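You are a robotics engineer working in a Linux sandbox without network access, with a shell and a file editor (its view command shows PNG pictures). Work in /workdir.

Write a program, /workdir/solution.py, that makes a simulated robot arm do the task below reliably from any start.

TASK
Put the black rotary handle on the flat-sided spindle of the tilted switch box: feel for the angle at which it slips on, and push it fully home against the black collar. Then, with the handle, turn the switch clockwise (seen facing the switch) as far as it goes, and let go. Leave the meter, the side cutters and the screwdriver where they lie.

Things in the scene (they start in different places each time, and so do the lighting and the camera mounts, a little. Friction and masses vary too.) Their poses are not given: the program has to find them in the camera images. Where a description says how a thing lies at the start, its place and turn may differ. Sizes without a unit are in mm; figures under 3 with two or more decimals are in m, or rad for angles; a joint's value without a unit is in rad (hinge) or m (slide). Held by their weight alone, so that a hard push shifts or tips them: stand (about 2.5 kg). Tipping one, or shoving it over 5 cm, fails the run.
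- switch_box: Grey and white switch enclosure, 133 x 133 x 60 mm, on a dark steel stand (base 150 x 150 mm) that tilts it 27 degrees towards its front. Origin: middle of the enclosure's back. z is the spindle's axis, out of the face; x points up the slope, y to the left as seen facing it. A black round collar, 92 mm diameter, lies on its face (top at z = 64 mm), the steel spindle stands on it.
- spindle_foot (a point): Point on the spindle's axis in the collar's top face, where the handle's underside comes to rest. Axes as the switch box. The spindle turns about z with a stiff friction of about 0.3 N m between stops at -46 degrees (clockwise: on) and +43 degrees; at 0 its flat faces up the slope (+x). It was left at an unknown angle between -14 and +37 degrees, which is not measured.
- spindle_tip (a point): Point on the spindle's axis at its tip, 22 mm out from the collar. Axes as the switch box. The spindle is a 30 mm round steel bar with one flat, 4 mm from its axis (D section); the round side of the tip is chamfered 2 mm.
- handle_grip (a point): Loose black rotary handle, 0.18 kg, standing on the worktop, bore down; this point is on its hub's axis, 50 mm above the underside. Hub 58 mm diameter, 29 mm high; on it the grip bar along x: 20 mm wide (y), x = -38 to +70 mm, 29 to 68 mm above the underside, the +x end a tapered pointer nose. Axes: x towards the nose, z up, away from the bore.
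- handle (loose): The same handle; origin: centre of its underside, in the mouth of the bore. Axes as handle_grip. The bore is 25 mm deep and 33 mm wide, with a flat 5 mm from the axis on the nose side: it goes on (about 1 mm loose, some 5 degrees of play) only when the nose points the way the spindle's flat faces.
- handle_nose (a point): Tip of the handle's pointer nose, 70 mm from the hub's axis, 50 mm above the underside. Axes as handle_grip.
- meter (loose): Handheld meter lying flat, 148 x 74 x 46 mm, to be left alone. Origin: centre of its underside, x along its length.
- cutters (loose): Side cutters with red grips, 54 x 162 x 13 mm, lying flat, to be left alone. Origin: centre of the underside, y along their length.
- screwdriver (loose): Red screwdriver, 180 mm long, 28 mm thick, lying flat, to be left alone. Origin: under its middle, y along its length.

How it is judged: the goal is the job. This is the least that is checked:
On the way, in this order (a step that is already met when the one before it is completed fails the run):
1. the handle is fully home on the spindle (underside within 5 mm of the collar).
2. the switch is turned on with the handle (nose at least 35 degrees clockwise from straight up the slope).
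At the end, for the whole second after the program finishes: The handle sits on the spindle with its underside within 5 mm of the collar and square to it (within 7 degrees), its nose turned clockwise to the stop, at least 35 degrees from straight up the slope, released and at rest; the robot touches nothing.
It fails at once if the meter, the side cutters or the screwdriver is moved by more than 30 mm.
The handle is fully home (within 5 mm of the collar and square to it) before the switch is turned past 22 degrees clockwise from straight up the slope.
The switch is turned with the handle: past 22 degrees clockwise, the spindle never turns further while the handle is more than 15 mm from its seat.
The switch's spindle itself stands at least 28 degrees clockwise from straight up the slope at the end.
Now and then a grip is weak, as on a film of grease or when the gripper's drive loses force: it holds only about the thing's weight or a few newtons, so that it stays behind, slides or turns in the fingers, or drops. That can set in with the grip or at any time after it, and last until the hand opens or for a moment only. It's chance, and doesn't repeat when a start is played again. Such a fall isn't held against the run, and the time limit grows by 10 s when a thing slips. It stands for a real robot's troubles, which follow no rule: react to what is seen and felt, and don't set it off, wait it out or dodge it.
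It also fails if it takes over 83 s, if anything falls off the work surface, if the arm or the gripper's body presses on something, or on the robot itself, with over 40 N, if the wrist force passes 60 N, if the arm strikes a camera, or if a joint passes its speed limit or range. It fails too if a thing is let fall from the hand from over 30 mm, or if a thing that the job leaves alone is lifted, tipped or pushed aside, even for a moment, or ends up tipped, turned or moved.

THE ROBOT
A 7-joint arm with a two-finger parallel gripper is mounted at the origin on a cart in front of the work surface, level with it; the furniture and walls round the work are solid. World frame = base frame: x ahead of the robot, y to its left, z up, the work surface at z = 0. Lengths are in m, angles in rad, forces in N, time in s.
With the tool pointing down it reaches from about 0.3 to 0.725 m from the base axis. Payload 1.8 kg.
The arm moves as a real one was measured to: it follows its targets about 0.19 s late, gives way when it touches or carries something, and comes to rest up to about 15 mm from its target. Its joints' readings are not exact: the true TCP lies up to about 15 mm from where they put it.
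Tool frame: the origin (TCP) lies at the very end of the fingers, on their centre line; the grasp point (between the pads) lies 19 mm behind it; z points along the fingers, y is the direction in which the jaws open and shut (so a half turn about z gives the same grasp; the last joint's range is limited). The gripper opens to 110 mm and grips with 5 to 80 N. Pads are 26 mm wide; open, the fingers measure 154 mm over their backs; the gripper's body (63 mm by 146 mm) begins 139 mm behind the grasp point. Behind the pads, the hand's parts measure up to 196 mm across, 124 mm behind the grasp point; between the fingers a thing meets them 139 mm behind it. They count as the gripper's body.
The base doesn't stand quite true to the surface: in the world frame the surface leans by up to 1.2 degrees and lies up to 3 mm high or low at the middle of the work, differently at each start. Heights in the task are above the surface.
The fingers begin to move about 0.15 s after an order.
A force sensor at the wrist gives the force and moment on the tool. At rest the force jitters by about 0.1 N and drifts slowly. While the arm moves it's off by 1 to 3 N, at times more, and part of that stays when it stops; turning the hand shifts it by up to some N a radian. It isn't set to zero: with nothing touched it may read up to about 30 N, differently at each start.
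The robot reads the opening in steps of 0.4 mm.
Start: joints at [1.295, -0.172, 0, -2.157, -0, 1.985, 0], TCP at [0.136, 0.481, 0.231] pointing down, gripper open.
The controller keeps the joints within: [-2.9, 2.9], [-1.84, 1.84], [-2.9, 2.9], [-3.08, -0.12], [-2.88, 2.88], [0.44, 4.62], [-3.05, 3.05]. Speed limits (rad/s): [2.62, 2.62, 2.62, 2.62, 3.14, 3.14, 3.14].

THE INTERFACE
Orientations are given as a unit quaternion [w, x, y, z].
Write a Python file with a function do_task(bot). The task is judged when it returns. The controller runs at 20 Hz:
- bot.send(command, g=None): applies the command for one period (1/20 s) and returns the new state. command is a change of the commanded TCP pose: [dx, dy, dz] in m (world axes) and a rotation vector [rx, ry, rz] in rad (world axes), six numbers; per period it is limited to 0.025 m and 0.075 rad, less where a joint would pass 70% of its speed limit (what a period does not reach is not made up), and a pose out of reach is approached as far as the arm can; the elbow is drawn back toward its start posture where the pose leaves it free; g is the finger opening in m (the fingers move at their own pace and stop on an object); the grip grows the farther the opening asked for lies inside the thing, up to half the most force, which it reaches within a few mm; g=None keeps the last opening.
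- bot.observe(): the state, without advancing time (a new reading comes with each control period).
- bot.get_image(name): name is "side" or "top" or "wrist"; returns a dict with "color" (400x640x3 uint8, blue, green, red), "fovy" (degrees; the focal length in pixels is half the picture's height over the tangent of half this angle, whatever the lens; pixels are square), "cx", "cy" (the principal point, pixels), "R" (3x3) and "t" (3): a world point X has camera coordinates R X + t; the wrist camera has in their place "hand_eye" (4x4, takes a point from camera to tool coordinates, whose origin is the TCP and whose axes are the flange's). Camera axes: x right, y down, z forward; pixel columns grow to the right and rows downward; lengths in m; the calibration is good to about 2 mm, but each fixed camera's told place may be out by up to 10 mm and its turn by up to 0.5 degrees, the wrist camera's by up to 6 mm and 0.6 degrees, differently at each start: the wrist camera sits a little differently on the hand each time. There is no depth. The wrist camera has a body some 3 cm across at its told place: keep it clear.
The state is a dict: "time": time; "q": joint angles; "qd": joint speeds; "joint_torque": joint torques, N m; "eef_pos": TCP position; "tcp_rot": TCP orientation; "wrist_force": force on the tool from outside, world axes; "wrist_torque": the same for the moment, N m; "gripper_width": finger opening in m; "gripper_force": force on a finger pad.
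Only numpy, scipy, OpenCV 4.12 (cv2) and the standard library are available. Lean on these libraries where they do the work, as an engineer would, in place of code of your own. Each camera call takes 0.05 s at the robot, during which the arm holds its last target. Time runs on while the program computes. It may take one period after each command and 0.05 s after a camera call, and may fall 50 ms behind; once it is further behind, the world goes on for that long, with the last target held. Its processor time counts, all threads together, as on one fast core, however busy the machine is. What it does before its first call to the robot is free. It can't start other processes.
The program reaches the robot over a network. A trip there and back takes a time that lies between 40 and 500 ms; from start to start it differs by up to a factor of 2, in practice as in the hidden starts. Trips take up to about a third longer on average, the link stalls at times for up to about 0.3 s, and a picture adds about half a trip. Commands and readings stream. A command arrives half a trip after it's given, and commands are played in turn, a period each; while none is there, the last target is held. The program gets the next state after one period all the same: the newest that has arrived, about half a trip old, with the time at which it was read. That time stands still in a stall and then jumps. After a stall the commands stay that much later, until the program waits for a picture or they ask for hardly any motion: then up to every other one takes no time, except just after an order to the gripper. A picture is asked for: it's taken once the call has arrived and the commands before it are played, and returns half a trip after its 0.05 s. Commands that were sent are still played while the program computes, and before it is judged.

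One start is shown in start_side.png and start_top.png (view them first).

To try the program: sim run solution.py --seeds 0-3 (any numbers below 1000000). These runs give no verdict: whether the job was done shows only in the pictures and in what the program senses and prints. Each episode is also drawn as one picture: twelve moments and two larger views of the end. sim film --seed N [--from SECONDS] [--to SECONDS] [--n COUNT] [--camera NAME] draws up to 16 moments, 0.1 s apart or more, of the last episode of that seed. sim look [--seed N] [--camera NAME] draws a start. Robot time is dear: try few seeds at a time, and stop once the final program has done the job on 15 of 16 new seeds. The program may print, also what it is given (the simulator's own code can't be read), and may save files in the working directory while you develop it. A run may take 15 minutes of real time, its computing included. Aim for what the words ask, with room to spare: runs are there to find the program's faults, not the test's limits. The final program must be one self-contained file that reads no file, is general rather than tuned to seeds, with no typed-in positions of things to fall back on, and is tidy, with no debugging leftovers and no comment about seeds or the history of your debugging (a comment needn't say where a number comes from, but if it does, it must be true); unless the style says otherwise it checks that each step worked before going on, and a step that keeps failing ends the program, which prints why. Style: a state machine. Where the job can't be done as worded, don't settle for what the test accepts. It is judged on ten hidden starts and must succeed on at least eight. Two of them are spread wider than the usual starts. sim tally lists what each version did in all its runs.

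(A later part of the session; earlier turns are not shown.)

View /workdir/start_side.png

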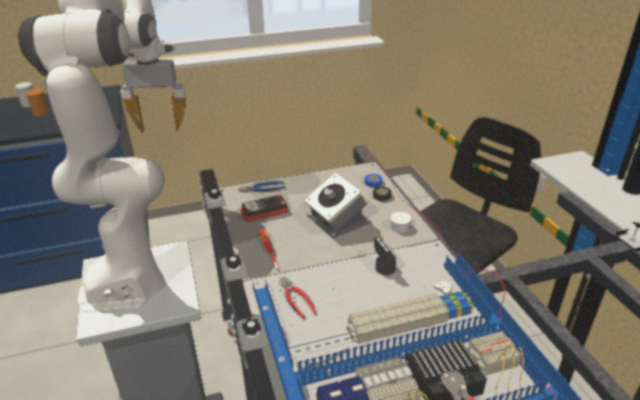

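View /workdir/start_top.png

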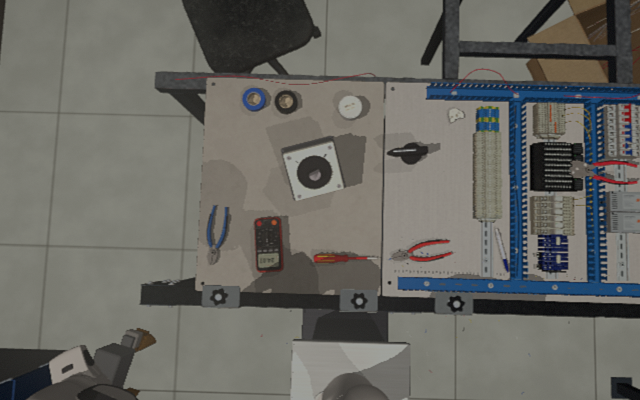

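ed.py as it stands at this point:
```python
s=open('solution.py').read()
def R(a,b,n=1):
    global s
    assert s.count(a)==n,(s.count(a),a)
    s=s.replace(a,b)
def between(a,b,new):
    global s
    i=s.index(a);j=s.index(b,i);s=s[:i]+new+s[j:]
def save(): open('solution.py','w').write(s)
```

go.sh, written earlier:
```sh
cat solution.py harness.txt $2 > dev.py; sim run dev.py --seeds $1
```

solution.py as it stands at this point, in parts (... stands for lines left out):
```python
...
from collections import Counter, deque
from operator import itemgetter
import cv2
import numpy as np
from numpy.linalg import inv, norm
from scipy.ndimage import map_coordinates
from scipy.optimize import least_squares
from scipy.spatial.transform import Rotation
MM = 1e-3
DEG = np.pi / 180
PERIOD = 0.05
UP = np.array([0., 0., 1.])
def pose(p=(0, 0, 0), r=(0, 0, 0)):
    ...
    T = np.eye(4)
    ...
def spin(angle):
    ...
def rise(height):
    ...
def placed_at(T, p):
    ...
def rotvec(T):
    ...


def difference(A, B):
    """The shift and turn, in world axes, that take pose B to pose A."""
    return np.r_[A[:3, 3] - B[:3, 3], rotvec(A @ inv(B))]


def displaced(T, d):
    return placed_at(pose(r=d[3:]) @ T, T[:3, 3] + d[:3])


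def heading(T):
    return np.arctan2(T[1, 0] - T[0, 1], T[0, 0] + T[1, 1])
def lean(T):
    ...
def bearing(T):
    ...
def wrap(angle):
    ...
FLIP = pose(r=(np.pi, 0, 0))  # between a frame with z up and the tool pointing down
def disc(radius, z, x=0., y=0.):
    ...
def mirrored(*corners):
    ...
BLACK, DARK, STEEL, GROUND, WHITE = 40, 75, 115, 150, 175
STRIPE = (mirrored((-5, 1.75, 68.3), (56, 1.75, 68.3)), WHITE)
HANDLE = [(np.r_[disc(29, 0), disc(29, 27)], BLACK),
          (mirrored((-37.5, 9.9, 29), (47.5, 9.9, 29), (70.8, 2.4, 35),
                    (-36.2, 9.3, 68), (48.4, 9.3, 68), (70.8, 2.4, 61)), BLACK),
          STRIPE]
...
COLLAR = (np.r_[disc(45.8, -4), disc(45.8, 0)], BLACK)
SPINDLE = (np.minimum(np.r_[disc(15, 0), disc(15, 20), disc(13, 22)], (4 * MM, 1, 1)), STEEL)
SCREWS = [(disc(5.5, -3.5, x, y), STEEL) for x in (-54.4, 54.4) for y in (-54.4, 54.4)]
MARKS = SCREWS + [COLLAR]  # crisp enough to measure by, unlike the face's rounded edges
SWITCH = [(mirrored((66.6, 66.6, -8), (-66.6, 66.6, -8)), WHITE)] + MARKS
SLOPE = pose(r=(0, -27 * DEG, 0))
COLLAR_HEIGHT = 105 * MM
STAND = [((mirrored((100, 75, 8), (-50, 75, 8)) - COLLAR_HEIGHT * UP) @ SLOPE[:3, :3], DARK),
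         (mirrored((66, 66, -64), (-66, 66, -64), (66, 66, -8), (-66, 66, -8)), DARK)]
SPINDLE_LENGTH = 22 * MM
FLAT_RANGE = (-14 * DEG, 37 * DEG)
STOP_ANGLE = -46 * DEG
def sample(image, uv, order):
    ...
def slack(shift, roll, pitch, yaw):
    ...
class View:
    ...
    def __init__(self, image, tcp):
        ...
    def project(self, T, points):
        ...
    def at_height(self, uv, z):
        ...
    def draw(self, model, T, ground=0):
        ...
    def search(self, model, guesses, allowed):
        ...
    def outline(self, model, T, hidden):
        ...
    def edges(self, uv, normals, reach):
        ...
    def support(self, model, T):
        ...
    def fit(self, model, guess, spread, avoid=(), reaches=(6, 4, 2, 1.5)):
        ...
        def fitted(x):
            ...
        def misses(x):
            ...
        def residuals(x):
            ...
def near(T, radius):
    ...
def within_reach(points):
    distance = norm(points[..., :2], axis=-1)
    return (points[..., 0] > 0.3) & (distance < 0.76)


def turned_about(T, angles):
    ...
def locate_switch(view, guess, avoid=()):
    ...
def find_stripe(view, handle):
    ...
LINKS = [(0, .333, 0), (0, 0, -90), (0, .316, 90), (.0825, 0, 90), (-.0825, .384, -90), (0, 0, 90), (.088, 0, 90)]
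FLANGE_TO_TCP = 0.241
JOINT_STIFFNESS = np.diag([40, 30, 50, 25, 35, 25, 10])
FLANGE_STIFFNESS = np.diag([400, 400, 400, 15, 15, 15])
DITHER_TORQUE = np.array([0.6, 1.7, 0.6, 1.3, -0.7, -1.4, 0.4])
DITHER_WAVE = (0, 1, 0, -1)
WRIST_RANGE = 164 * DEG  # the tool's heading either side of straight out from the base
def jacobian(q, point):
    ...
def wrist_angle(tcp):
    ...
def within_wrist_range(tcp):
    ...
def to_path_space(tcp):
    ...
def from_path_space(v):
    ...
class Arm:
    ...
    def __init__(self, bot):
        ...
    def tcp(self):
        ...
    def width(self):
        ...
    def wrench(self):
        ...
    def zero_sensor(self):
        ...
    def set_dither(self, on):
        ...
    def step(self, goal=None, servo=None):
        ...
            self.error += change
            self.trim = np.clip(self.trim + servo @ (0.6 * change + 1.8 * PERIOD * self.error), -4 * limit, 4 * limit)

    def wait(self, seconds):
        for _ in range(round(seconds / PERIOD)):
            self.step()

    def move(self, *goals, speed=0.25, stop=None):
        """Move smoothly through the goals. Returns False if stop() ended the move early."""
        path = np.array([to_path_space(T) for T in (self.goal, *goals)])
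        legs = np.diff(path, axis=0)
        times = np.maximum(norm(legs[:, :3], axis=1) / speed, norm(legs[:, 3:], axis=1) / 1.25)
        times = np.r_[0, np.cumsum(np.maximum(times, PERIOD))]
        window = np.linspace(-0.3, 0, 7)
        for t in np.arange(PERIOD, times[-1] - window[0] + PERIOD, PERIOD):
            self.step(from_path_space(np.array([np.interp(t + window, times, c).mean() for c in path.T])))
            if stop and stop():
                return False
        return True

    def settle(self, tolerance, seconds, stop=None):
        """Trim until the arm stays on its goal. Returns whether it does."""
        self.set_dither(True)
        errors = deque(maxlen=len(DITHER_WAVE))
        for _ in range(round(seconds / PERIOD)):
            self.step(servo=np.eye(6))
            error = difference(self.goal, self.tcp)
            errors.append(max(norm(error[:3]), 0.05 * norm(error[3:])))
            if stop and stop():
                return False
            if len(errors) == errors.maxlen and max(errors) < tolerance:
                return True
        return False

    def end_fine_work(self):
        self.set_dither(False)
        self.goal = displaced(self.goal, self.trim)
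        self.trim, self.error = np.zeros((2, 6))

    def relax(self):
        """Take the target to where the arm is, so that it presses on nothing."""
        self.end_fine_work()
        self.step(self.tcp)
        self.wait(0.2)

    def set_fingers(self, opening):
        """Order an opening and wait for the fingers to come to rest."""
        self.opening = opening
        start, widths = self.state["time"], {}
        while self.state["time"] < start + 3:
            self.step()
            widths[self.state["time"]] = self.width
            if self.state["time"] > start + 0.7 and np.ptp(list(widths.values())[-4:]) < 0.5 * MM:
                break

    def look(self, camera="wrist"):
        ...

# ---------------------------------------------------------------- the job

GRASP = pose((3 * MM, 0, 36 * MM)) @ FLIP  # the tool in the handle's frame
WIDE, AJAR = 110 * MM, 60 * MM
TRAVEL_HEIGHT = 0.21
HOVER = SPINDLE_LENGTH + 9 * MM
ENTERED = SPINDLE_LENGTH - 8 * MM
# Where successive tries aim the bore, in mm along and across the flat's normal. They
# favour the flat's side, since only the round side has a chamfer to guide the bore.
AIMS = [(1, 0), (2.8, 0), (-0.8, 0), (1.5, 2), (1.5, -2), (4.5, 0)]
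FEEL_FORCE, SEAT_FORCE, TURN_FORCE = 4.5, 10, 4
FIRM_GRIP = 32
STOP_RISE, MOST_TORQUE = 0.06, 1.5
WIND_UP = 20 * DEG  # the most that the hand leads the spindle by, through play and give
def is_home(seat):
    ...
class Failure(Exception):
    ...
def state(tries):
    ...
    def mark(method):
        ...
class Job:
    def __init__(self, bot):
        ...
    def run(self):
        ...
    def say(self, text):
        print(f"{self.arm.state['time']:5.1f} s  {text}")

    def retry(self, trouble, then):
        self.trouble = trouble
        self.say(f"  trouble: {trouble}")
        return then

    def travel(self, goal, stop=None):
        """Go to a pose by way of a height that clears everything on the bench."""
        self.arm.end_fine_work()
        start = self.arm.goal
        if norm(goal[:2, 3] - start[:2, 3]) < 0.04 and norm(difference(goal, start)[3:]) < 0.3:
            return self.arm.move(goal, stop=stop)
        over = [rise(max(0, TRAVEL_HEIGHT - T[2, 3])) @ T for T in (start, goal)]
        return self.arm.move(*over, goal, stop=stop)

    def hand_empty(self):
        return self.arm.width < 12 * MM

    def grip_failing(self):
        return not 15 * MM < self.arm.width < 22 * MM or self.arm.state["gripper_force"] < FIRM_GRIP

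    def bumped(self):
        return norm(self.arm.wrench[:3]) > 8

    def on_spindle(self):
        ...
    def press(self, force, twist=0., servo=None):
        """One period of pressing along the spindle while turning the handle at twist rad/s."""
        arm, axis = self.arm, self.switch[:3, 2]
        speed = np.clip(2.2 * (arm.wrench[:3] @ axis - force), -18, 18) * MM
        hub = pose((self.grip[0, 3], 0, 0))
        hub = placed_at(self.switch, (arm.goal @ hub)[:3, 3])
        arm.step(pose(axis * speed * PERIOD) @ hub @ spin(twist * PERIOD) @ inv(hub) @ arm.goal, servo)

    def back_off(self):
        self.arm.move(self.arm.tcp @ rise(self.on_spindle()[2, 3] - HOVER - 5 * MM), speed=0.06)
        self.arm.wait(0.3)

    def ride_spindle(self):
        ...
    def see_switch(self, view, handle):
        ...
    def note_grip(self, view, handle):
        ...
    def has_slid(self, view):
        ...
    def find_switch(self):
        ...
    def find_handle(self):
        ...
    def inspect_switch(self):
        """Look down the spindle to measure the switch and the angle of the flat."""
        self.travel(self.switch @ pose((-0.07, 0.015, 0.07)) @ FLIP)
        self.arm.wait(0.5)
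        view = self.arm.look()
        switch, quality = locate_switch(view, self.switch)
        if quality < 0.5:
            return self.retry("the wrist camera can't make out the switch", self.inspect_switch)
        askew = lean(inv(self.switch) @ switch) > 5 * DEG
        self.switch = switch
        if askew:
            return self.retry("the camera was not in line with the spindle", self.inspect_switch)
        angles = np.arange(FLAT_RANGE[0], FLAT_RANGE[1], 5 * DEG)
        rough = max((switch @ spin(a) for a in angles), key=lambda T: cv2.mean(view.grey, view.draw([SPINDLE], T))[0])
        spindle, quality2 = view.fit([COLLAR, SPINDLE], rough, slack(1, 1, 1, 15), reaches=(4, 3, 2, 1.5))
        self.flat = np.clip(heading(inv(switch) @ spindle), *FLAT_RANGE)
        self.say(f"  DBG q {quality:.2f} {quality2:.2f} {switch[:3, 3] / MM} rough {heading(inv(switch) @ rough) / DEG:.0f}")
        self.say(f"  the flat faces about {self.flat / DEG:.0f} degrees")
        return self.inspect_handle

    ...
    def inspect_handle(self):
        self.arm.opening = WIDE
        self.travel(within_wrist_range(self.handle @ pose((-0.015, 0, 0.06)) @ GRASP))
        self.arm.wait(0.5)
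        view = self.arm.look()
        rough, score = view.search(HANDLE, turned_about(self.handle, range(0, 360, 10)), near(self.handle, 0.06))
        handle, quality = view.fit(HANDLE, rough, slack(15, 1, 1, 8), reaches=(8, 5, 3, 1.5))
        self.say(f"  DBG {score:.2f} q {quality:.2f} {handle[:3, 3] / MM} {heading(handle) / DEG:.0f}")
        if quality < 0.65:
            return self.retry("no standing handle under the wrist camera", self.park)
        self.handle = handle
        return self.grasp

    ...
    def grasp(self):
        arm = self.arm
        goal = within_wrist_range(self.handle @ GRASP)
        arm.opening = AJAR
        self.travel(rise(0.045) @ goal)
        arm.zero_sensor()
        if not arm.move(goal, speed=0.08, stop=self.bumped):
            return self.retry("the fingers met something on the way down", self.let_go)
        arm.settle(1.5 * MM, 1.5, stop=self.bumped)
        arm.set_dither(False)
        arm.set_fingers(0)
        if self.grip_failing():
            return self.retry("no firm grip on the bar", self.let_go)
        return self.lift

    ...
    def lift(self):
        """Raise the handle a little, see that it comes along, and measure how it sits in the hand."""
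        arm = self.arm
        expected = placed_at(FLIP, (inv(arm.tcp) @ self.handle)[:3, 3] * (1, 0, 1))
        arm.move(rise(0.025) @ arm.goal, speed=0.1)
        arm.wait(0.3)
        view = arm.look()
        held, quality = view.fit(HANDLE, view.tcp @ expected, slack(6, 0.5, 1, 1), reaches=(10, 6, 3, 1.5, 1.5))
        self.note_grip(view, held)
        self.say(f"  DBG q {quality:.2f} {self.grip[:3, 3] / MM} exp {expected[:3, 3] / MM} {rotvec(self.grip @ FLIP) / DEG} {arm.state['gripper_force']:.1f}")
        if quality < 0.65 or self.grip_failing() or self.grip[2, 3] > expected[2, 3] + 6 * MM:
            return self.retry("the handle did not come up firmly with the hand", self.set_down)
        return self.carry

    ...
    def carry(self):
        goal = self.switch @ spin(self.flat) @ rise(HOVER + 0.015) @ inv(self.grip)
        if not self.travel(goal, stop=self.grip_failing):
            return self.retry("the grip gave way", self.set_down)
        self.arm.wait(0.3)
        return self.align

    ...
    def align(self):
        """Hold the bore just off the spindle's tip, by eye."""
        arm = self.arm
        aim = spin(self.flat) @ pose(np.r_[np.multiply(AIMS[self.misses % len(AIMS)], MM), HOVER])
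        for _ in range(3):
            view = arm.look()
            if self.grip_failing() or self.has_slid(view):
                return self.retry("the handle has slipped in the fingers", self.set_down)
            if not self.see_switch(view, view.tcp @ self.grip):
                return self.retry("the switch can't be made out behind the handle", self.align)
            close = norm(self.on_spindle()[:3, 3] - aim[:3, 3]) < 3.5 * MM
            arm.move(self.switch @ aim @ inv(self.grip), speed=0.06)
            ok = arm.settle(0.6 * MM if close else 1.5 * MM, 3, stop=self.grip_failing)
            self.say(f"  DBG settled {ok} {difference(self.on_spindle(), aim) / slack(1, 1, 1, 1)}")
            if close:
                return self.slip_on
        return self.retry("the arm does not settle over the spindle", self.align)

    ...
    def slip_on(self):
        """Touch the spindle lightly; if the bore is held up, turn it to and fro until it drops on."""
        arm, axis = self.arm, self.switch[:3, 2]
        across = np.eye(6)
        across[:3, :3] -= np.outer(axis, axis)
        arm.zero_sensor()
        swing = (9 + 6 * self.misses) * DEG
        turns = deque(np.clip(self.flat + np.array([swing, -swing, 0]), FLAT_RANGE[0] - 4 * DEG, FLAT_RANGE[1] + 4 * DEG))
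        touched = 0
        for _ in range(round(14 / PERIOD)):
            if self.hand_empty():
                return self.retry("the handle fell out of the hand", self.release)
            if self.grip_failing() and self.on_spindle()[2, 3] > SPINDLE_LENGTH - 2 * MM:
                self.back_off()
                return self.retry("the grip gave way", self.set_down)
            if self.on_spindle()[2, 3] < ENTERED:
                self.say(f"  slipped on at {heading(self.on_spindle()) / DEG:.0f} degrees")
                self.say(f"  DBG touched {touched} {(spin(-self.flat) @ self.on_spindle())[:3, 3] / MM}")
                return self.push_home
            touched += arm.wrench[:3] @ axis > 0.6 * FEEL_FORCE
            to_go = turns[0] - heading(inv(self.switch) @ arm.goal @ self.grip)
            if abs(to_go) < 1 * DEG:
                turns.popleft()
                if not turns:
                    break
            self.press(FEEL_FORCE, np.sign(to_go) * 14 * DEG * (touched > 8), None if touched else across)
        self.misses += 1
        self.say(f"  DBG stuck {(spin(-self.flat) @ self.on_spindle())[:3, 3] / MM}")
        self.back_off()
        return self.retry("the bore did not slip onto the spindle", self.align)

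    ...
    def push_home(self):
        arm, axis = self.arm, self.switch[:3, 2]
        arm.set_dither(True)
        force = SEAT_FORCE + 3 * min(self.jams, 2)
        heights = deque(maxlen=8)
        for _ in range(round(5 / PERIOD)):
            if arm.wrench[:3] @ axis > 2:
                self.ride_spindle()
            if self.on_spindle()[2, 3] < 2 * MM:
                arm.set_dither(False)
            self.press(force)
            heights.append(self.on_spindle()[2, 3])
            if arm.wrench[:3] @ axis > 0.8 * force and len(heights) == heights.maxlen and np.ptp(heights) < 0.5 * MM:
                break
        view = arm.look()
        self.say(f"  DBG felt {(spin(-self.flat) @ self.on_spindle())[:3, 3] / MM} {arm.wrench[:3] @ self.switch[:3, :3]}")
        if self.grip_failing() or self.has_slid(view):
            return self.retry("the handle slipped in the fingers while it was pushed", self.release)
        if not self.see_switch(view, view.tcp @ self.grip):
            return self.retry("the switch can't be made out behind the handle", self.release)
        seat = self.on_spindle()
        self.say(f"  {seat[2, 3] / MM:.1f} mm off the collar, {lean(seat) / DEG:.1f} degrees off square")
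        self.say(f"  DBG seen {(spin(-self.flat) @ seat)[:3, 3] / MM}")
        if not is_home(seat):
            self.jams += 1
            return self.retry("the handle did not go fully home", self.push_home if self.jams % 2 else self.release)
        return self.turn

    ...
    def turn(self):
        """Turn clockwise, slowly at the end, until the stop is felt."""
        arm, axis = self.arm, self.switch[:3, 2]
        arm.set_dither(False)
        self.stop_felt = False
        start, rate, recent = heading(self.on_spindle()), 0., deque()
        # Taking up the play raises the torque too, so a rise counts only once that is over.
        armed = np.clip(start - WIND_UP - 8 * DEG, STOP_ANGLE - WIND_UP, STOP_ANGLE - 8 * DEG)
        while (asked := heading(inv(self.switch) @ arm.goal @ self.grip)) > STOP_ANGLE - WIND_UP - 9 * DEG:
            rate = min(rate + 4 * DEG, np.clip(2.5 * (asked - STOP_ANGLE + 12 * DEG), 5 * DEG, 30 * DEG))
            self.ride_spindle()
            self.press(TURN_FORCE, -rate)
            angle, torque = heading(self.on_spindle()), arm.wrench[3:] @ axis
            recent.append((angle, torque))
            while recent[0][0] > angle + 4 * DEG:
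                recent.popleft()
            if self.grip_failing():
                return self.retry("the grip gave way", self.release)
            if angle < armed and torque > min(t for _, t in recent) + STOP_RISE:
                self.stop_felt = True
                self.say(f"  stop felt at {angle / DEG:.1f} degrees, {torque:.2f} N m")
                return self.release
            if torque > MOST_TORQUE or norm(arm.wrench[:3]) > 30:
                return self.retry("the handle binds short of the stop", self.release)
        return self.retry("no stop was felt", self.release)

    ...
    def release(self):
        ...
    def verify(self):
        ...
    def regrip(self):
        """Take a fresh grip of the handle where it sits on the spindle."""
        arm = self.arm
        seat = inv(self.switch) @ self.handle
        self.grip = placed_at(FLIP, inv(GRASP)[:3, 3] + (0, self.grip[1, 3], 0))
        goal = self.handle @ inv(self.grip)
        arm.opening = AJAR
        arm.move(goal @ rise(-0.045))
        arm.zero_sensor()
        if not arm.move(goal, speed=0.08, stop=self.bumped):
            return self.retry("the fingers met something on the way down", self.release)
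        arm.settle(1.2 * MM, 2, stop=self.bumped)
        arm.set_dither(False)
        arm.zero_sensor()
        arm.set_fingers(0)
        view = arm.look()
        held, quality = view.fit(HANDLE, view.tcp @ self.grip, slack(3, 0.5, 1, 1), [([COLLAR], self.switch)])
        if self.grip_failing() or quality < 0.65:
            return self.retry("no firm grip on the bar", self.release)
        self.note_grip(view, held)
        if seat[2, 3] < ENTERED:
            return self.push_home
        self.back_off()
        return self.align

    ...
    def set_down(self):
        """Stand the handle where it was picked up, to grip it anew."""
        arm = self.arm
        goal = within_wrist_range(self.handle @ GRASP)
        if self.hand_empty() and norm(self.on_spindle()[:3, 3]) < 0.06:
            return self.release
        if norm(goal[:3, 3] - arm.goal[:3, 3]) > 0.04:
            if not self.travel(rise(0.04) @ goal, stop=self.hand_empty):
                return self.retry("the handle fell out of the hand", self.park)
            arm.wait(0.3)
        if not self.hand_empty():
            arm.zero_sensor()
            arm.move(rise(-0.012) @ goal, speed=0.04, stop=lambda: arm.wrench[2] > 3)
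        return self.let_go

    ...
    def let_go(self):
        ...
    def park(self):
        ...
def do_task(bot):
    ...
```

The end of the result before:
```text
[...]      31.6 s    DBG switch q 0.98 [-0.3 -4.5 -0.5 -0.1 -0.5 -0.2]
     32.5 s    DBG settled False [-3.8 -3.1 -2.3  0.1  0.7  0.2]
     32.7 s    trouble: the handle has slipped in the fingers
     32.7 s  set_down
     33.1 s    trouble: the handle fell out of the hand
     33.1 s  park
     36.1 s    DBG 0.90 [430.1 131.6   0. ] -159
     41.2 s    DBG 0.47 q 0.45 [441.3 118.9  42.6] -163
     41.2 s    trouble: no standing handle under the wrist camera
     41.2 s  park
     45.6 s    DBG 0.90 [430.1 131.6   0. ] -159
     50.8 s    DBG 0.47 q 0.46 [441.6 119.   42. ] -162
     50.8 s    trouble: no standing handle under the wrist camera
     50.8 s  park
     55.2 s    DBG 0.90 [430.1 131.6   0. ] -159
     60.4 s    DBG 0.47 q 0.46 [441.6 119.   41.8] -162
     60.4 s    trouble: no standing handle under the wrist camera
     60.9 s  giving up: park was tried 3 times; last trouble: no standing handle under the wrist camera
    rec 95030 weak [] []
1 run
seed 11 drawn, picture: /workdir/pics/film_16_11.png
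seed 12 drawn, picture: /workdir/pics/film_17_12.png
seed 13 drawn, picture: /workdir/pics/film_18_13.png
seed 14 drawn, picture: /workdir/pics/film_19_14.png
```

```bash
cd /workdir; python3 - <<'E'
import pickle,cv2,numpy as np
o=[]
for n in (21045,95030):
    log,ims=pickle.load(open(f'data/r{n}.pkl','rb'));o.append(np.hstack([ims[-2][1]['color'],ims[-1][1]['color']]))
cv2.imwrite('m.png',np.vstack(o))
E
```

View /workdir/m.png

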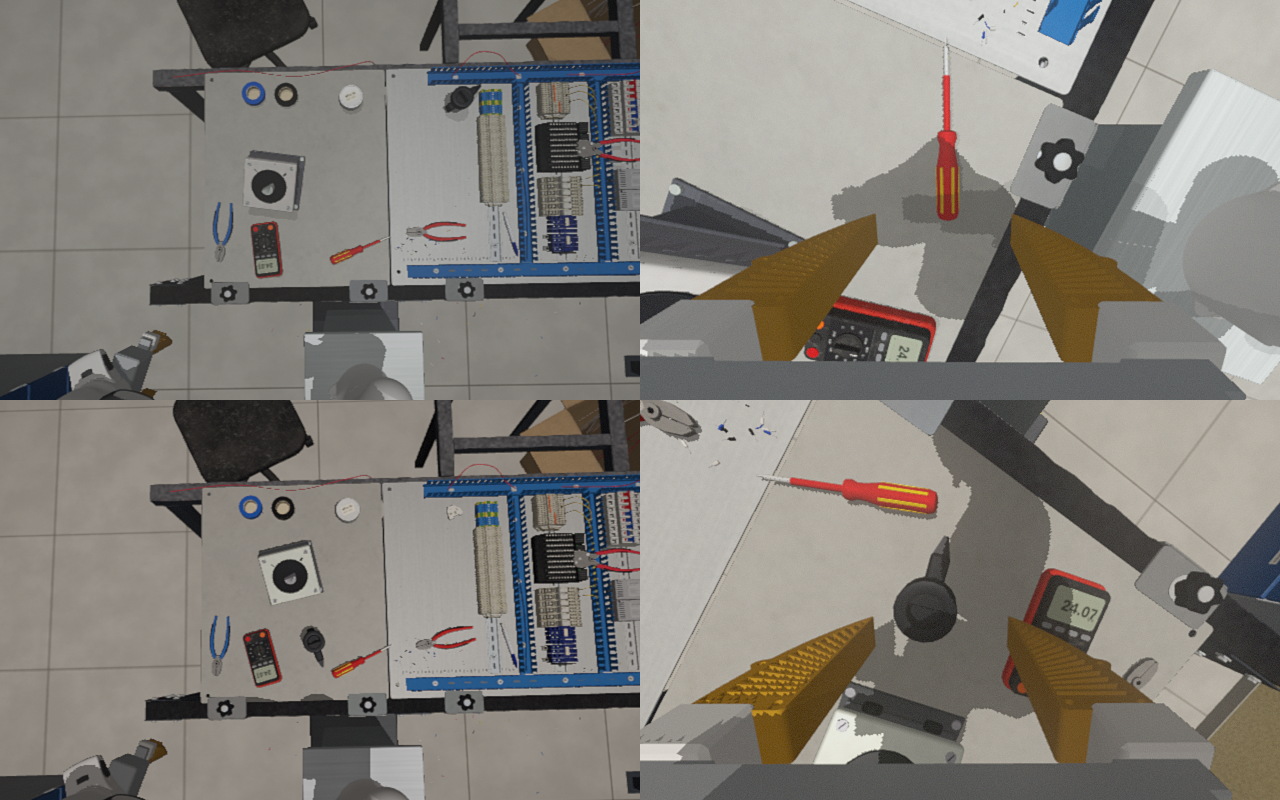

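```bash
cd /workdir; python3 - <<'E'
import ed
from ed import *
between("    def set_fingers","    def look",'''    def come_to_rest(self):
        poses = {}
        for _ in range(round(1.5 / PERIOD)):
            self.step()
            poses[self.state["time"]] = self.tcp
            if len(poses) > 5 and distance(self.tcp, list(poses.values())[-3]) < 1 * MM:
                break

    def arrive(self):
        """Come to rest, and make up any of the way that the controller has cut short."""
        self.come_to_rest()
        goal = self.goal
        error = difference(goal, self.tcp)
        if norm(error[:3]) > 20 * MM or norm(error[3:]) > 5 * DEG:
            self.goal = self.sent = self.tcp
            self.move(goal, speed=0.1)
            self.come_to_rest()

    def set_fingers(self, opening):
        """Order an opening and wait until the fingers have reached it or closed on something."""
        self.opening = opening
        widths = {}
        for _ in range(round(2.5 / PERIOD)):
            self.step()
            widths[self.state["time"]] = self.width
            squeezing = self.width > opening and self.state["gripper_force"] > 2
            if abs(self.width - opening) < 2 * MM or (squeezing and np.ptp(list(widths.values())[-5:]) < 0.5 * MM):
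                break

''')
R('''def displaced''','''def distance(A, B):
    """The shift between two poses or, if larger, their turn as an arc at 50 mm."""
    d = difference(A, B)
    return max(norm(d[:3]), 50 * MM * norm(d[3:]))


def displaced''')
between('''        """Trim until''',"    def end_fine_work",'''        """Trim until the arm stays on its goal, stop() is true or the time is up."""
        self.set_dither(True)
        errors = deque(maxlen=len(DITHER_WAVE))
        for _ in range(round(seconds / PERIOD)):
            self.step(servo=np.eye(6))
            errors.append(distance(self.goal, self.tcp))
            if stop() or (len(errors) == errors.maxlen and max(errors) < tolerance):
                break

''')
R("seconds, stop=None","seconds, stop")
R("ok = arm.settle","arm.settle")
R("speed=0.25","speed=0.22");R("/ 1.25)","/ 1.15)")
between("    def travel","    def hand_empty",'''    def travel(self, goal, stop=None):
        """Go to a pose; unless it is close by, at a height that clears everything on the bench.
        Returns False if stop() ended the move early."""
        self.arm.end_fine_work()
        start = self.arm.goal
        close_by = norm(goal[:2, 3] - start[:2, 3]) < 0.04 and norm(difference(goal, start)[3:]) < 0.3
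        over = [] if close_by else [rise(max(0, TRAVEL_HEIGHT - T[2, 3])) @ T for T in (start, goal)]
        if not self.arm.move(*over, goal, stop=stop):
            return False
        self.arm.arrive()
        return True

''')
R("        self.arm.wait(0.5)\n","",2)
R("        self.arm.wait(0.3)\n        return self.align","        return self.align")
R("            arm.wait(0.3)\n        if not self.hand_empty","        if not self.hand_empty")
R("arm.wait(0.3)","arm.come_to_rest()",2);R("arm.wait(0.5)","arm.come_to_rest()")
R("        self.wait(0.2)\n","        self.come_to_rest()\n")
between("    def wait","    def move","")
R('''    distance = norm(points[..., :2], axis=-1)
    return (points[..., 0] > 0.3) & (distance < 0.76)''','''    return (points[..., 0] > 0.3) & (norm(points[..., :2], axis=-1) < 0.79)''')
R("(-0.015, 0, 0.06)","(-0.015, 0, 0.08)")
R("SPINDLE_LENGTH - 8 * MM","SPINDLE_LENGTH - 6 * MM")
R('''            touched += arm.wrench[:3] @ axis > 0.6 * FEEL_FORCE
''','''            held_up = arm.wrench[:3] @ axis > 0.6 * FEEL_FORCE
            touched += held_up
''')
R('''            self.press(FEEL_FORCE, np.sign(to_go) * 14 * DEG * (touched > 8), None if touched else across)''','''            twist = np.sign(to_go) * 14 * DEG if held_up and touched > 8 else 0.
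            self.press(FEEL_FORCE, twist, None if touched else across)''')
R("swing = (9 + 6 * self.misses) * DEG","swing = (12 + 12 * self.misses) * DEG")
R('''        turns = deque(np.clip(self.flat + np.array([swing, -swing, 0]), FLAT_RANGE[0] - 4 * DEG, FLAT_RANGE[1] + 4 * DEG))''','''        turns = deque(np.clip(self.flat + np.array([swing, -swing, 0]), *FLAT_RANGE))''')
R("spindle, quality2 =","spindle, _ =");R("rough, score = view.search(HANDLE,","rough, _ = view.search(HANDLE,")
R('''f"  stop felt at {angle / DEG:.1f} degrees, {torque:.2f} N m"''','''f"  stop felt with the hand at {angle / DEG:.1f} degrees"''')
R('''        hub = pose((self.grip[0, 3], 0, 0))
        hub = placed_at(self.switch, (arm.goal @ hub)[:3, 3])''','''        hub = placed_at(self.switch, arm.goal[:3, 3] + self.grip[0, 3] * arm.goal[:3, 0])''')
R('''        across = np.eye(6)
''','''        arm.set_dither(True)
        across = np.eye(6)
''')
R('''            if close:
                return self.slip_on''','''            if close and not self.grip_failing():
                return self.slip_on''')
R('''        arm.opening = AJAR
        arm.move(goal @ rise(-0.045))
''','''        arm.opening = AJAR
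        arm.move(goal @ rise(-0.045))
        arm.come_to_rest()
''')
ed.s=''.join(l for l in ed.s.splitlines(True) if 'DBG' not in l)
save()
E
sed -n '/^# -* the job/,$p' solution.py; awk 'length>120' solution.py; (sh go.sh 11 injA.txt) | grep -v printed
```

```text
# ---------------------------------------------------------------- the job

GRASP = pose((3 * MM, 0, 36 * MM)) @ FLIP  # the tool in the handle's frame
WIDE, AJAR = 110 * MM, 60 * MM
TRAVEL_HEIGHT = 0.21
HOVER = SPINDLE_LENGTH + 9 * MM
ENTERED = SPINDLE_LENGTH - 6 * MM
# Where successive tries aim the bore, in mm along and across the flat's normal. They
# favour the flat's side, since only the round side has a chamfer to guide the bore.
AIMS = [(1, 0), (2.8, 0), (-0.8, 0), (1.5, 2), (1.5, -2), (4.5, 0)]
FEEL_FORCE, SEAT_FORCE, TURN_FORCE = 4.5, 10, 4
FIRM_GRIP = 32
STOP_RISE, MOST_TORQUE = 0.06, 1.5
WIND_UP = 20 * DEG  # the most that the hand leads the spindle by, through play and give


def is_home(seat):
    return abs(seat[2, 3]) < 3.5 * MM and lean(seat) < 5 * DEG


class Failure(Exception):
    pass


def state(tries):
    """Marks a method as a state that may be entered so many times. It returns the next state."""
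    def mark(method):
        method.tries = tries
        return method
    return mark


class Job:
    def __init__(self, bot):
        self.arm = Arm(bot)
        self.parked = self.arm.tcp
        self.switch = None  # pose of the spindle's foot
        self.flat = None  # angle of the spindle's flat from straight up the slope
        self.handle = None  # pose of the handle when last seen out of the hand
        self.grip = None  # pose of the handle in the tool's frame
        self.stripe = None  # where the held handle's stripe lies in the wrist picture
        self.misses = 0
        self.jams = 0
        self.stop_felt = False
        self.trouble = ""

    def run(self):
        visits = Counter()
        current = self.find_switch
        while current:
            visits[current] += 1
            if visits[current] > current.tries:
                raise Failure(f"{current.__name__} was tried {current.tries} times; last trouble: {self.trouble}")
            self.say(current.__name__)
            current = current()

    # ---- helpers

    def say(self, text):
        print(f"{self.arm.state['time']:5.1f} s  {text}")

    def retry(self, trouble, then):
        self.trouble = trouble
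        self.say(f"  trouble: {trouble}")
        return then

    def travel(self, goal, stop=None):
        """Go to a pose; unless it is close by, at a height that clears everything on the bench.
        Returns False if stop() ended the move early."""
        self.arm.end_fine_work()
        start = self.arm.goal
        close_by = norm(goal[:2, 3] - start[:2, 3]) < 0.04 and norm(difference(goal, start)[3:]) < 0.3
        over = [] if close_by else [rise(max(0, TRAVEL_HEIGHT - T[2, 3])) @ T for T in (start, goal)]
        if not self.arm.move(*over, goal, stop=stop):
            return False
        self.arm.arrive()
        return True

    def hand_empty(self):
        return self.arm.width < 12 * MM

    def grip_failing(self):
        return not 15 * MM < self.arm.width < 22 * MM or self.arm.state["gripper_force"] < FIRM_GRIP

    def bumped(self):
        return norm(self.arm.wrench[:3]) > 8

    def on_spindle(self):
        """The held handle's pose in the switch's frame."""
        return inv(self.switch) @ self.arm.tcp @ self.grip

    def press(self, force, twist=0., servo=None):
        """One period of pressing along the spindle while turning the handle at twist rad/s."""
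        arm, axis = self.arm, self.switch[:3, 2]
        speed = np.clip(2.2 * (arm.wrench[:3] @ axis - force), -18, 18) * MM
        hub = placed_at(self.switch, arm.goal[:3, 3] + self.grip[0, 3] * arm.goal[:3, 0])
        arm.step(pose(axis * speed * PERIOD) @ hub @ spin(twist * PERIOD) @ inv(hub) @ arm.goal, servo)

    def back_off(self):
        self.arm.move(self.arm.tcp @ rise(self.on_spindle()[2, 3] - HOVER - 5 * MM), speed=0.06)
        self.arm.come_to_rest()

    def ride_spindle(self):
        """Let the target follow the spindle sideways, leaning down the slope so as not to shove the stand."""
        offset = self.switch[:3, :3].T @ (self.arm.tcp[:3, 3] - self.arm.goal[:3, 3]) - (6 * MM, 0, 0)
        self.arm.goal = pose(1.5 * PERIOD * self.switch[:3, :2] @ offset[:2]) @ self.arm.goal

    def see_switch(self, view, handle):
        """Refit the switch, part of which the handle hides. Returns whether it was seen."""
        switch, quality = view.fit(MARKS, self.switch, slack(6, 0.8, 0.5, 2), [(HANDLE, handle)], (10, 6, 3, 1.5))
        if quality < 0.85:
            switch, quality = max((switch, quality), locate_switch(view, self.switch, [(HANDLE, handle)]), key=itemgetter(1))
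        if quality > 0.5:
            self.switch = switch
        return quality > 0.5

    def note_grip(self, view, handle):
        self.grip = inv(view.tcp) @ handle
        self.stripe = find_stripe(view, handle)

    def has_slid(self, view):
        """Whether the handle's stripe has moved in the wrist picture since the grip was measured."""
        drift = np.abs(find_stripe(view, view.tcp @ self.grip) - self.stripe).max()
        return not drift < 1.8

    # ---- states

    @state(tries=3)
    def find_switch(self):
        view = self.arm.look("top")
        guess = placed_at(SLOPE, view.at_height(view.centre, COLLAR_HEIGHT))
        model = STAND + SWITCH + [SPINDLE]
        rough, _ = view.search(model, turned_about(guess, range(-40, 41, 20)), within_reach)
        guesses = turned_about(placed_at(SLOPE, rough[:3, 3]), range(-45, 46, 3))
        self.switch, score = view.search(model, guesses, near(rough, 0.03))
        if score < 0.55:
            return self.retry("the top camera shows no switch box", self.find_switch)
        return self.find_handle

    @state(tries=5)
    def find_handle(self):
        view = self.arm.look("top")
        guess = pose(view.at_height(view.centre, 0))
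        rough, _ = view.search(HANDLE[:2], turned_about(guess, range(0, 360, 15)),
                               lambda p: within_reach(p) & ~near(self.switch, 0.08)(p))
        self.handle, score = view.search(HANDLE[:2], turned_about(rough, range(0, 360, 6)), near(rough, 0.05))
        if score < 0.55:
            return self.retry("the top camera shows no handle", self.find_handle)
        return self.inspect_switch if self.flat is None else self.inspect_handle

    @state(tries=4)
    def inspect_switch(self):
        """Look down the spindle to measure the switch and the angle of the flat."""
        self.travel(self.switch @ pose((-0.07, 0.015, 0.07)) @ FLIP)
        view = self.arm.look()
        switch, quality = locate_switch(view, self.switch)
        if quality < 0.5:
            return self.retry("the wrist camera can't make out the switch", self.inspect_switch)
        askew = lean(inv(self.switch) @ switch) > 5 * DEG
        self.switch = switch
        if askew:
            return self.retry("the camera was not in line with the spindle", self.inspect_switch)
        angles = np.arange(FLAT_RANGE[0], FLAT_RANGE[1], 5 * DEG)
        rough = max((switch @ spin(a) for a in angles), key=lambda T: cv2.mean(view.grey, view.draw([SPINDLE], T))[0])
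        spindle, _ = view.fit([COLLAR, SPINDLE], rough, slack(1, 1, 1, 15), reaches=(4, 3, 2, 1.5))
        self.flat = np.clip(heading(inv(switch) @ spindle), *FLAT_RANGE)
        self.say(f"  the flat faces about {self.flat / DEG:.0f} degrees")
        return self.inspect_handle

    @state(tries=7)
    def inspect_handle(self):
        self.arm.opening = WIDE
        self.travel(within_wrist_range(self.handle @ pose((-0.015, 0, 0.08)) @ GRASP))
        view = self.arm.look()
        rough, _ = view.search(HANDLE, turned_about(self.handle, range(0, 360, 10)), near(self.handle, 0.06))
        handle, quality = view.fit(HANDLE, rough, slack(15, 1, 1, 8), reaches=(8, 5, 3, 1.5))
        if quality < 0.65:
            return self.retry("no standing handle under the wrist camera", self.park)
        self.handle = handle
        return self.grasp

    @state(tries=5)
    def grasp(self):
        arm = self.arm
        goal = within_wrist_range(self.handle @ GRASP)
        arm.opening = AJAR
        self.travel(rise(0.045) @ goal)
        arm.zero_sensor()
        if not arm.move(goal, speed=0.08, stop=self.bumped):
            return self.retry("the fingers met something on the way down", self.let_go)
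        arm.settle(1.5 * MM, 1.5, stop=self.bumped)
        arm.set_dither(False)
        arm.set_fingers(0)
        if self.grip_failing():
            return self.retry("no firm grip on the bar", self.let_go)
        return self.lift

    @state(tries=5)
    def lift(self):
        """Raise the handle a little, see that it comes along, and measure how it sits in the hand."""
        arm = self.arm
        expected = placed_at(FLIP, (inv(arm.tcp) @ self.handle)[:3, 3] * (1, 0, 1))
        arm.move(rise(0.025) @ arm.goal, speed=0.1)
        arm.come_to_rest()
        view = arm.look()
        held, quality = view.fit(HANDLE, view.tcp @ expected, slack(6, 0.5, 1, 1), reaches=(10, 6, 3, 1.5, 1.5))
        self.note_grip(view, held)
        if quality < 0.65 or self.grip_failing() or self.grip[2, 3] > expected[2, 3] + 6 * MM:
            return self.retry("the handle did not come up firmly with the hand", self.set_down)
        return self.carry

    @state(tries=5)
    def carry(self):
        goal = self.switch @ spin(self.flat) @ rise(HOVER + 0.015) @ inv(self.grip)
        if not self.travel(goal, stop=self.grip_failing):
            return self.retry("the grip gave way", self.set_down)
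        return self.align

    @state(tries=10)
    def align(self):
        """Hold the bore just off the spindle's tip, by eye."""
        arm = self.arm
        aim = spin(self.flat) @ pose(np.r_[np.multiply(AIMS[self.misses % len(AIMS)], MM), HOVER])
        for _ in range(3):
            view = arm.look()
            if self.grip_failing() or self.has_slid(view):
                return self.retry("the handle has slipped in the fingers", self.set_down)
            if not self.see_switch(view, view.tcp @ self.grip):
                return self.retry("the switch can't be made out behind the handle", self.align)
            close = norm(self.on_spindle()[:3, 3] - aim[:3, 3]) < 3.5 * MM
            arm.move(self.switch @ aim @ inv(self.grip), speed=0.06)
            arm.settle(0.6 * MM if close else 1.5 * MM, 3, stop=self.grip_failing)
            if close and not self.grip_failing():
                return self.slip_on
        return self.retry("the arm does not settle over the spindle", self.align)

    @state(tries=8)
    def slip_on(self):
        """Touch the spindle lightly; if the bore is held up, turn it to and fro until it drops on."""
        arm, axis = self.arm, self.switch[:3, 2]
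        arm.set_dither(True)
        across = np.eye(6)
        across[:3, :3] -= np.outer(axis, axis)
        arm.zero_sensor()
        swing = (12 + 12 * self.misses) * DEG
        turns = deque(np.clip(self.flat + np.array([swing, -swing, 0]), *FLAT_RANGE))
        touched = 0
        for _ in range(round(14 / PERIOD)):
            if self.hand_empty():
                return self.retry("the handle fell out of the hand", self.release)
            if self.grip_failing() and self.on_spindle()[2, 3] > SPINDLE_LENGTH - 2 * MM:
                self.back_off()
                return self.retry("the grip gave way", self.set_down)
            if self.on_spindle()[2, 3] < ENTERED:
                self.say(f"  slipped on at {heading(self.on_spindle()) / DEG:.0f} degrees")
                return self.push_home
            held_up = arm.wrench[:3] @ axis > 0.6 * FEEL_FORCE
            touched += held_up
            to_go = turns[0] - heading(inv(self.switch) @ arm.goal @ self.grip)
            if abs(to_go) < 1 * DEG:
                turns.popleft()
                if not turns:
                    break
            twist = np.sign(to_go) * 14 * DEG if held_up and touched > 8 else 0.
            self.press(FEEL_FORCE, twist, None if touched else across)
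        self.misses += 1
        self.back_off()
        return self.retry("the bore did not slip onto the spindle", self.align)

    @state(tries=7)
    def push_home(self):
        arm, axis = self.arm, self.switch[:3, 2]
        arm.set_dither(True)
        force = SEAT_FORCE + 3 * min(self.jams, 2)
        heights = deque(maxlen=8)
        for _ in range(round(5 / PERIOD)):
            if arm.wrench[:3] @ axis > 2:
                self.ride_spindle()
            if self.on_spindle()[2, 3] < 2 * MM:
                arm.set_dither(False)
            self.press(force)
            heights.append(self.on_spindle()[2, 3])
            if arm.wrench[:3] @ axis > 0.8 * force and len(heights) == heights.maxlen and np.ptp(heights) < 0.5 * MM:
                break
        view = arm.look()
        if self.grip_failing() or self.has_slid(view):
            return self.retry("the handle slipped in the fingers while it was pushed", self.release)
        if not self.see_switch(view, view.tcp @ self.grip):
            return self.retry("the switch can't be made out behind the handle", self.release)
        seat = self.on_spindle()
        self.say(f"  {seat[2, 3] / MM:.1f} mm off the collar, {lean(seat) / DEG:.1f} degrees off square")
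        if not is_home(seat):
            self.jams += 1
            return self.retry("the handle did not go fully home", self.push_home if self.jams % 2 else self.release)
        return self.turn

    @state(tries=5)
    def turn(self):
        """Turn clockwise, slowly at the end, until the stop is felt."""
        arm, axis = self.arm, self.switch[:3, 2]
        arm.set_dither(False)
        self.stop_felt = False
        start, rate, recent = heading(self.on_spindle()), 0., deque()
        # Taking up the play raises the torque too, so a rise counts only once that is over.
        armed = np.clip(start - WIND_UP - 8 * DEG, STOP_ANGLE - WIND_UP, STOP_ANGLE - 8 * DEG)
        while (asked := heading(inv(self.switch) @ arm.goal @ self.grip)) > STOP_ANGLE - WIND_UP - 9 * DEG:
            rate = min(rate + 4 * DEG, np.clip(2.5 * (asked - STOP_ANGLE + 12 * DEG), 5 * DEG, 30 * DEG))
            self.ride_spindle()
            self.press(TURN_FORCE, -rate)
            angle, torque = heading(self.on_spindle()), arm.wrench[3:] @ axis
            recent.append((angle, torque))
            while recent[0][0] > angle + 4 * DEG:
                recent.popleft()
            if self.grip_failing():
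                return self.retry("the grip gave way", self.release)
            if angle < armed and torque > min(t for _, t in recent) + STOP_RISE:
                self.stop_felt = True
                self.say(f"  stop felt with the hand at {angle / DEG:.1f} degrees")
                return self.release
            if torque > MOST_TORQUE or norm(arm.wrench[:3]) > 30:
                return self.retry("the handle binds short of the stop", self.release)
        return self.retry("no stop was felt", self.release)

    @state(tries=7)
    def release(self):
        arm = self.arm
        arm.relax()
        arm.set_fingers(AJAR)
        arm.opening = WIDE
        self.handle = arm.tcp @ self.grip
        arm.move(arm.goal @ rise(-0.05), speed=0.1)
        arm.come_to_rest()
        return self.verify

    @state(tries=7)
    def verify(self):
        """With the hand clear, see how the handle sits on the switch."""
        view = self.arm.look()
        self.see_switch(view, self.handle)
        angle = heading(inv(self.switch) @ self.handle)
        guesses = [self.switch @ spin(angle + a * DEG) @ rise(z)
                   for z in (0, SPINDLE_LENGTH) for a in (0, 8, -8, 16, 26)]
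        quality = 0.
        for guess in guesses:
            handle, share = view.fit(HANDLE, guess, slack(4, 2, 2, 8), [([COLLAR], self.switch)])
            if share > quality:
                self.handle, quality = handle, share
            if quality > 0.85:
                break
        seat = inv(self.switch) @ self.handle
        if quality < 0.6:
            return self.retry("the handle is not on the spindle", self.park)
        self.say(f"  nose at {heading(seat) / DEG:.1f} degrees, {seat[2, 3] / MM:.1f} mm off the collar, "
                 f"{lean(seat) / DEG:.1f} degrees off square")
        if not is_home(seat):
            return self.retry("the handle is not fully home", self.regrip)
        if heading(seat) > STOP_ANGLE - 5 * DEG or not self.stop_felt:
            return self.retry("the switch is not at its stop", self.regrip)
        self.say("done: the handle is home and the switch is on")
        return None

    # ---- recovery states

    @state(tries=4)
    def regrip(self):
        """Take a fresh grip of the handle where it sits on the spindle."""
        arm = self.arm
        seat = inv(self.switch) @ self.handle
        self.grip = placed_at(FLIP, inv(GRASP)[:3, 3] + (0, self.grip[1, 3], 0))
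        goal = self.handle @ inv(self.grip)
        arm.opening = AJAR
        arm.move(goal @ rise(-0.045))
        arm.come_to_rest()
        arm.zero_sensor()
        if not arm.move(goal, speed=0.08, stop=self.bumped):
            return self.retry("the fingers met something on the way down", self.release)
        arm.settle(1.2 * MM, 2, stop=self.bumped)
        arm.set_dither(False)
        arm.zero_sensor()
        arm.set_fingers(0)
        view = arm.look()
        held, quality = view.fit(HANDLE, view.tcp @ self.grip, slack(3, 0.5, 1, 1), [([COLLAR], self.switch)])
        if self.grip_failing() or quality < 0.65:
            return self.retry("no firm grip on the bar", self.release)
        self.note_grip(view, held)
        if seat[2, 3] < ENTERED:
            return self.push_home
        self.back_off()
        return self.align

    @state(tries=5)
    def set_down(self):
        """Stand the handle where it was picked up, to grip it anew."""
        arm = self.arm
        goal = within_wrist_range(self.handle @ GRASP)
        if self.hand_empty() and norm(self.on_spindle()[:3, 3]) < 0.06:
            return self.release
        if norm(goal[:3, 3] - arm.goal[:3, 3]) > 0.04:
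            if not self.travel(rise(0.04) @ goal, stop=self.hand_empty):
                return self.retry("the handle fell out of the hand", self.park)
        if not self.hand_empty():
            arm.zero_sensor()
            arm.move(rise(-0.012) @ goal, speed=0.04, stop=lambda: arm.wrench[2] > 3)
        return self.let_go

    @state(tries=5)
    def let_go(self):
        self.arm.relax()
        self.arm.set_fingers(AJAR)
        self.arm.move(rise(0.05) @ self.arm.goal)
        return self.inspect_handle

    @state(tries=3)
    def park(self):
        """Take the arm out of the top camera's way."""
        self.arm.opening = WIDE
        self.travel(self.parked)
        return self.find_handle


def do_task(bot):
    cv2.setNumThreads(1)
    job = Job(bot)
    try:
        job.run()
    except Failure as failure:
        job.arm.relax()
        job.say(f"giving up: {failure}")
            switch, quality = max((switch, quality), locate_switch(view, self.switch, [(HANDLE, handle)]), key=itemgetter(1))
seed 11: ran (34.6 s, 1.26 s of it while the program computed)
  peaks (forces smoothed over 0.04 s; joint_speed as a share of its limit): {'wrist_N': 12.12, 'joint_speed': 0.39}
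      0.0 s  find_switch
      0.1 s  find_handle
      0.5 s  inspect_switch
      5.5 s    the flat faces about 18 degrees
      5.5 s  inspect_handle
      8.6 s  grasp
     12.9 s  lift
     14.2 s  carry
     17.3 s  align
     21.3 s  slip_on
     24.6 s    slipped on at 5 degrees
     24.6 s  push_home
     26.3 s    0.2 mm off the collar, 0.2 degrees off square
     26.3 s  turn
     30.7 s    stop felt with the hand at -62.1 degrees
     30.7 s  release
     33.0 s  verify
     33.2 s    nose at -54.7 degrees, -0.8 mm off the collar, 0.6 degrees off square
     33.2 s  done: the handle is home and the switch is on
    rec 57072 weak [] []
seed 11 drawn, picture: /workdir/pics/film_20_11.png
1 run
```

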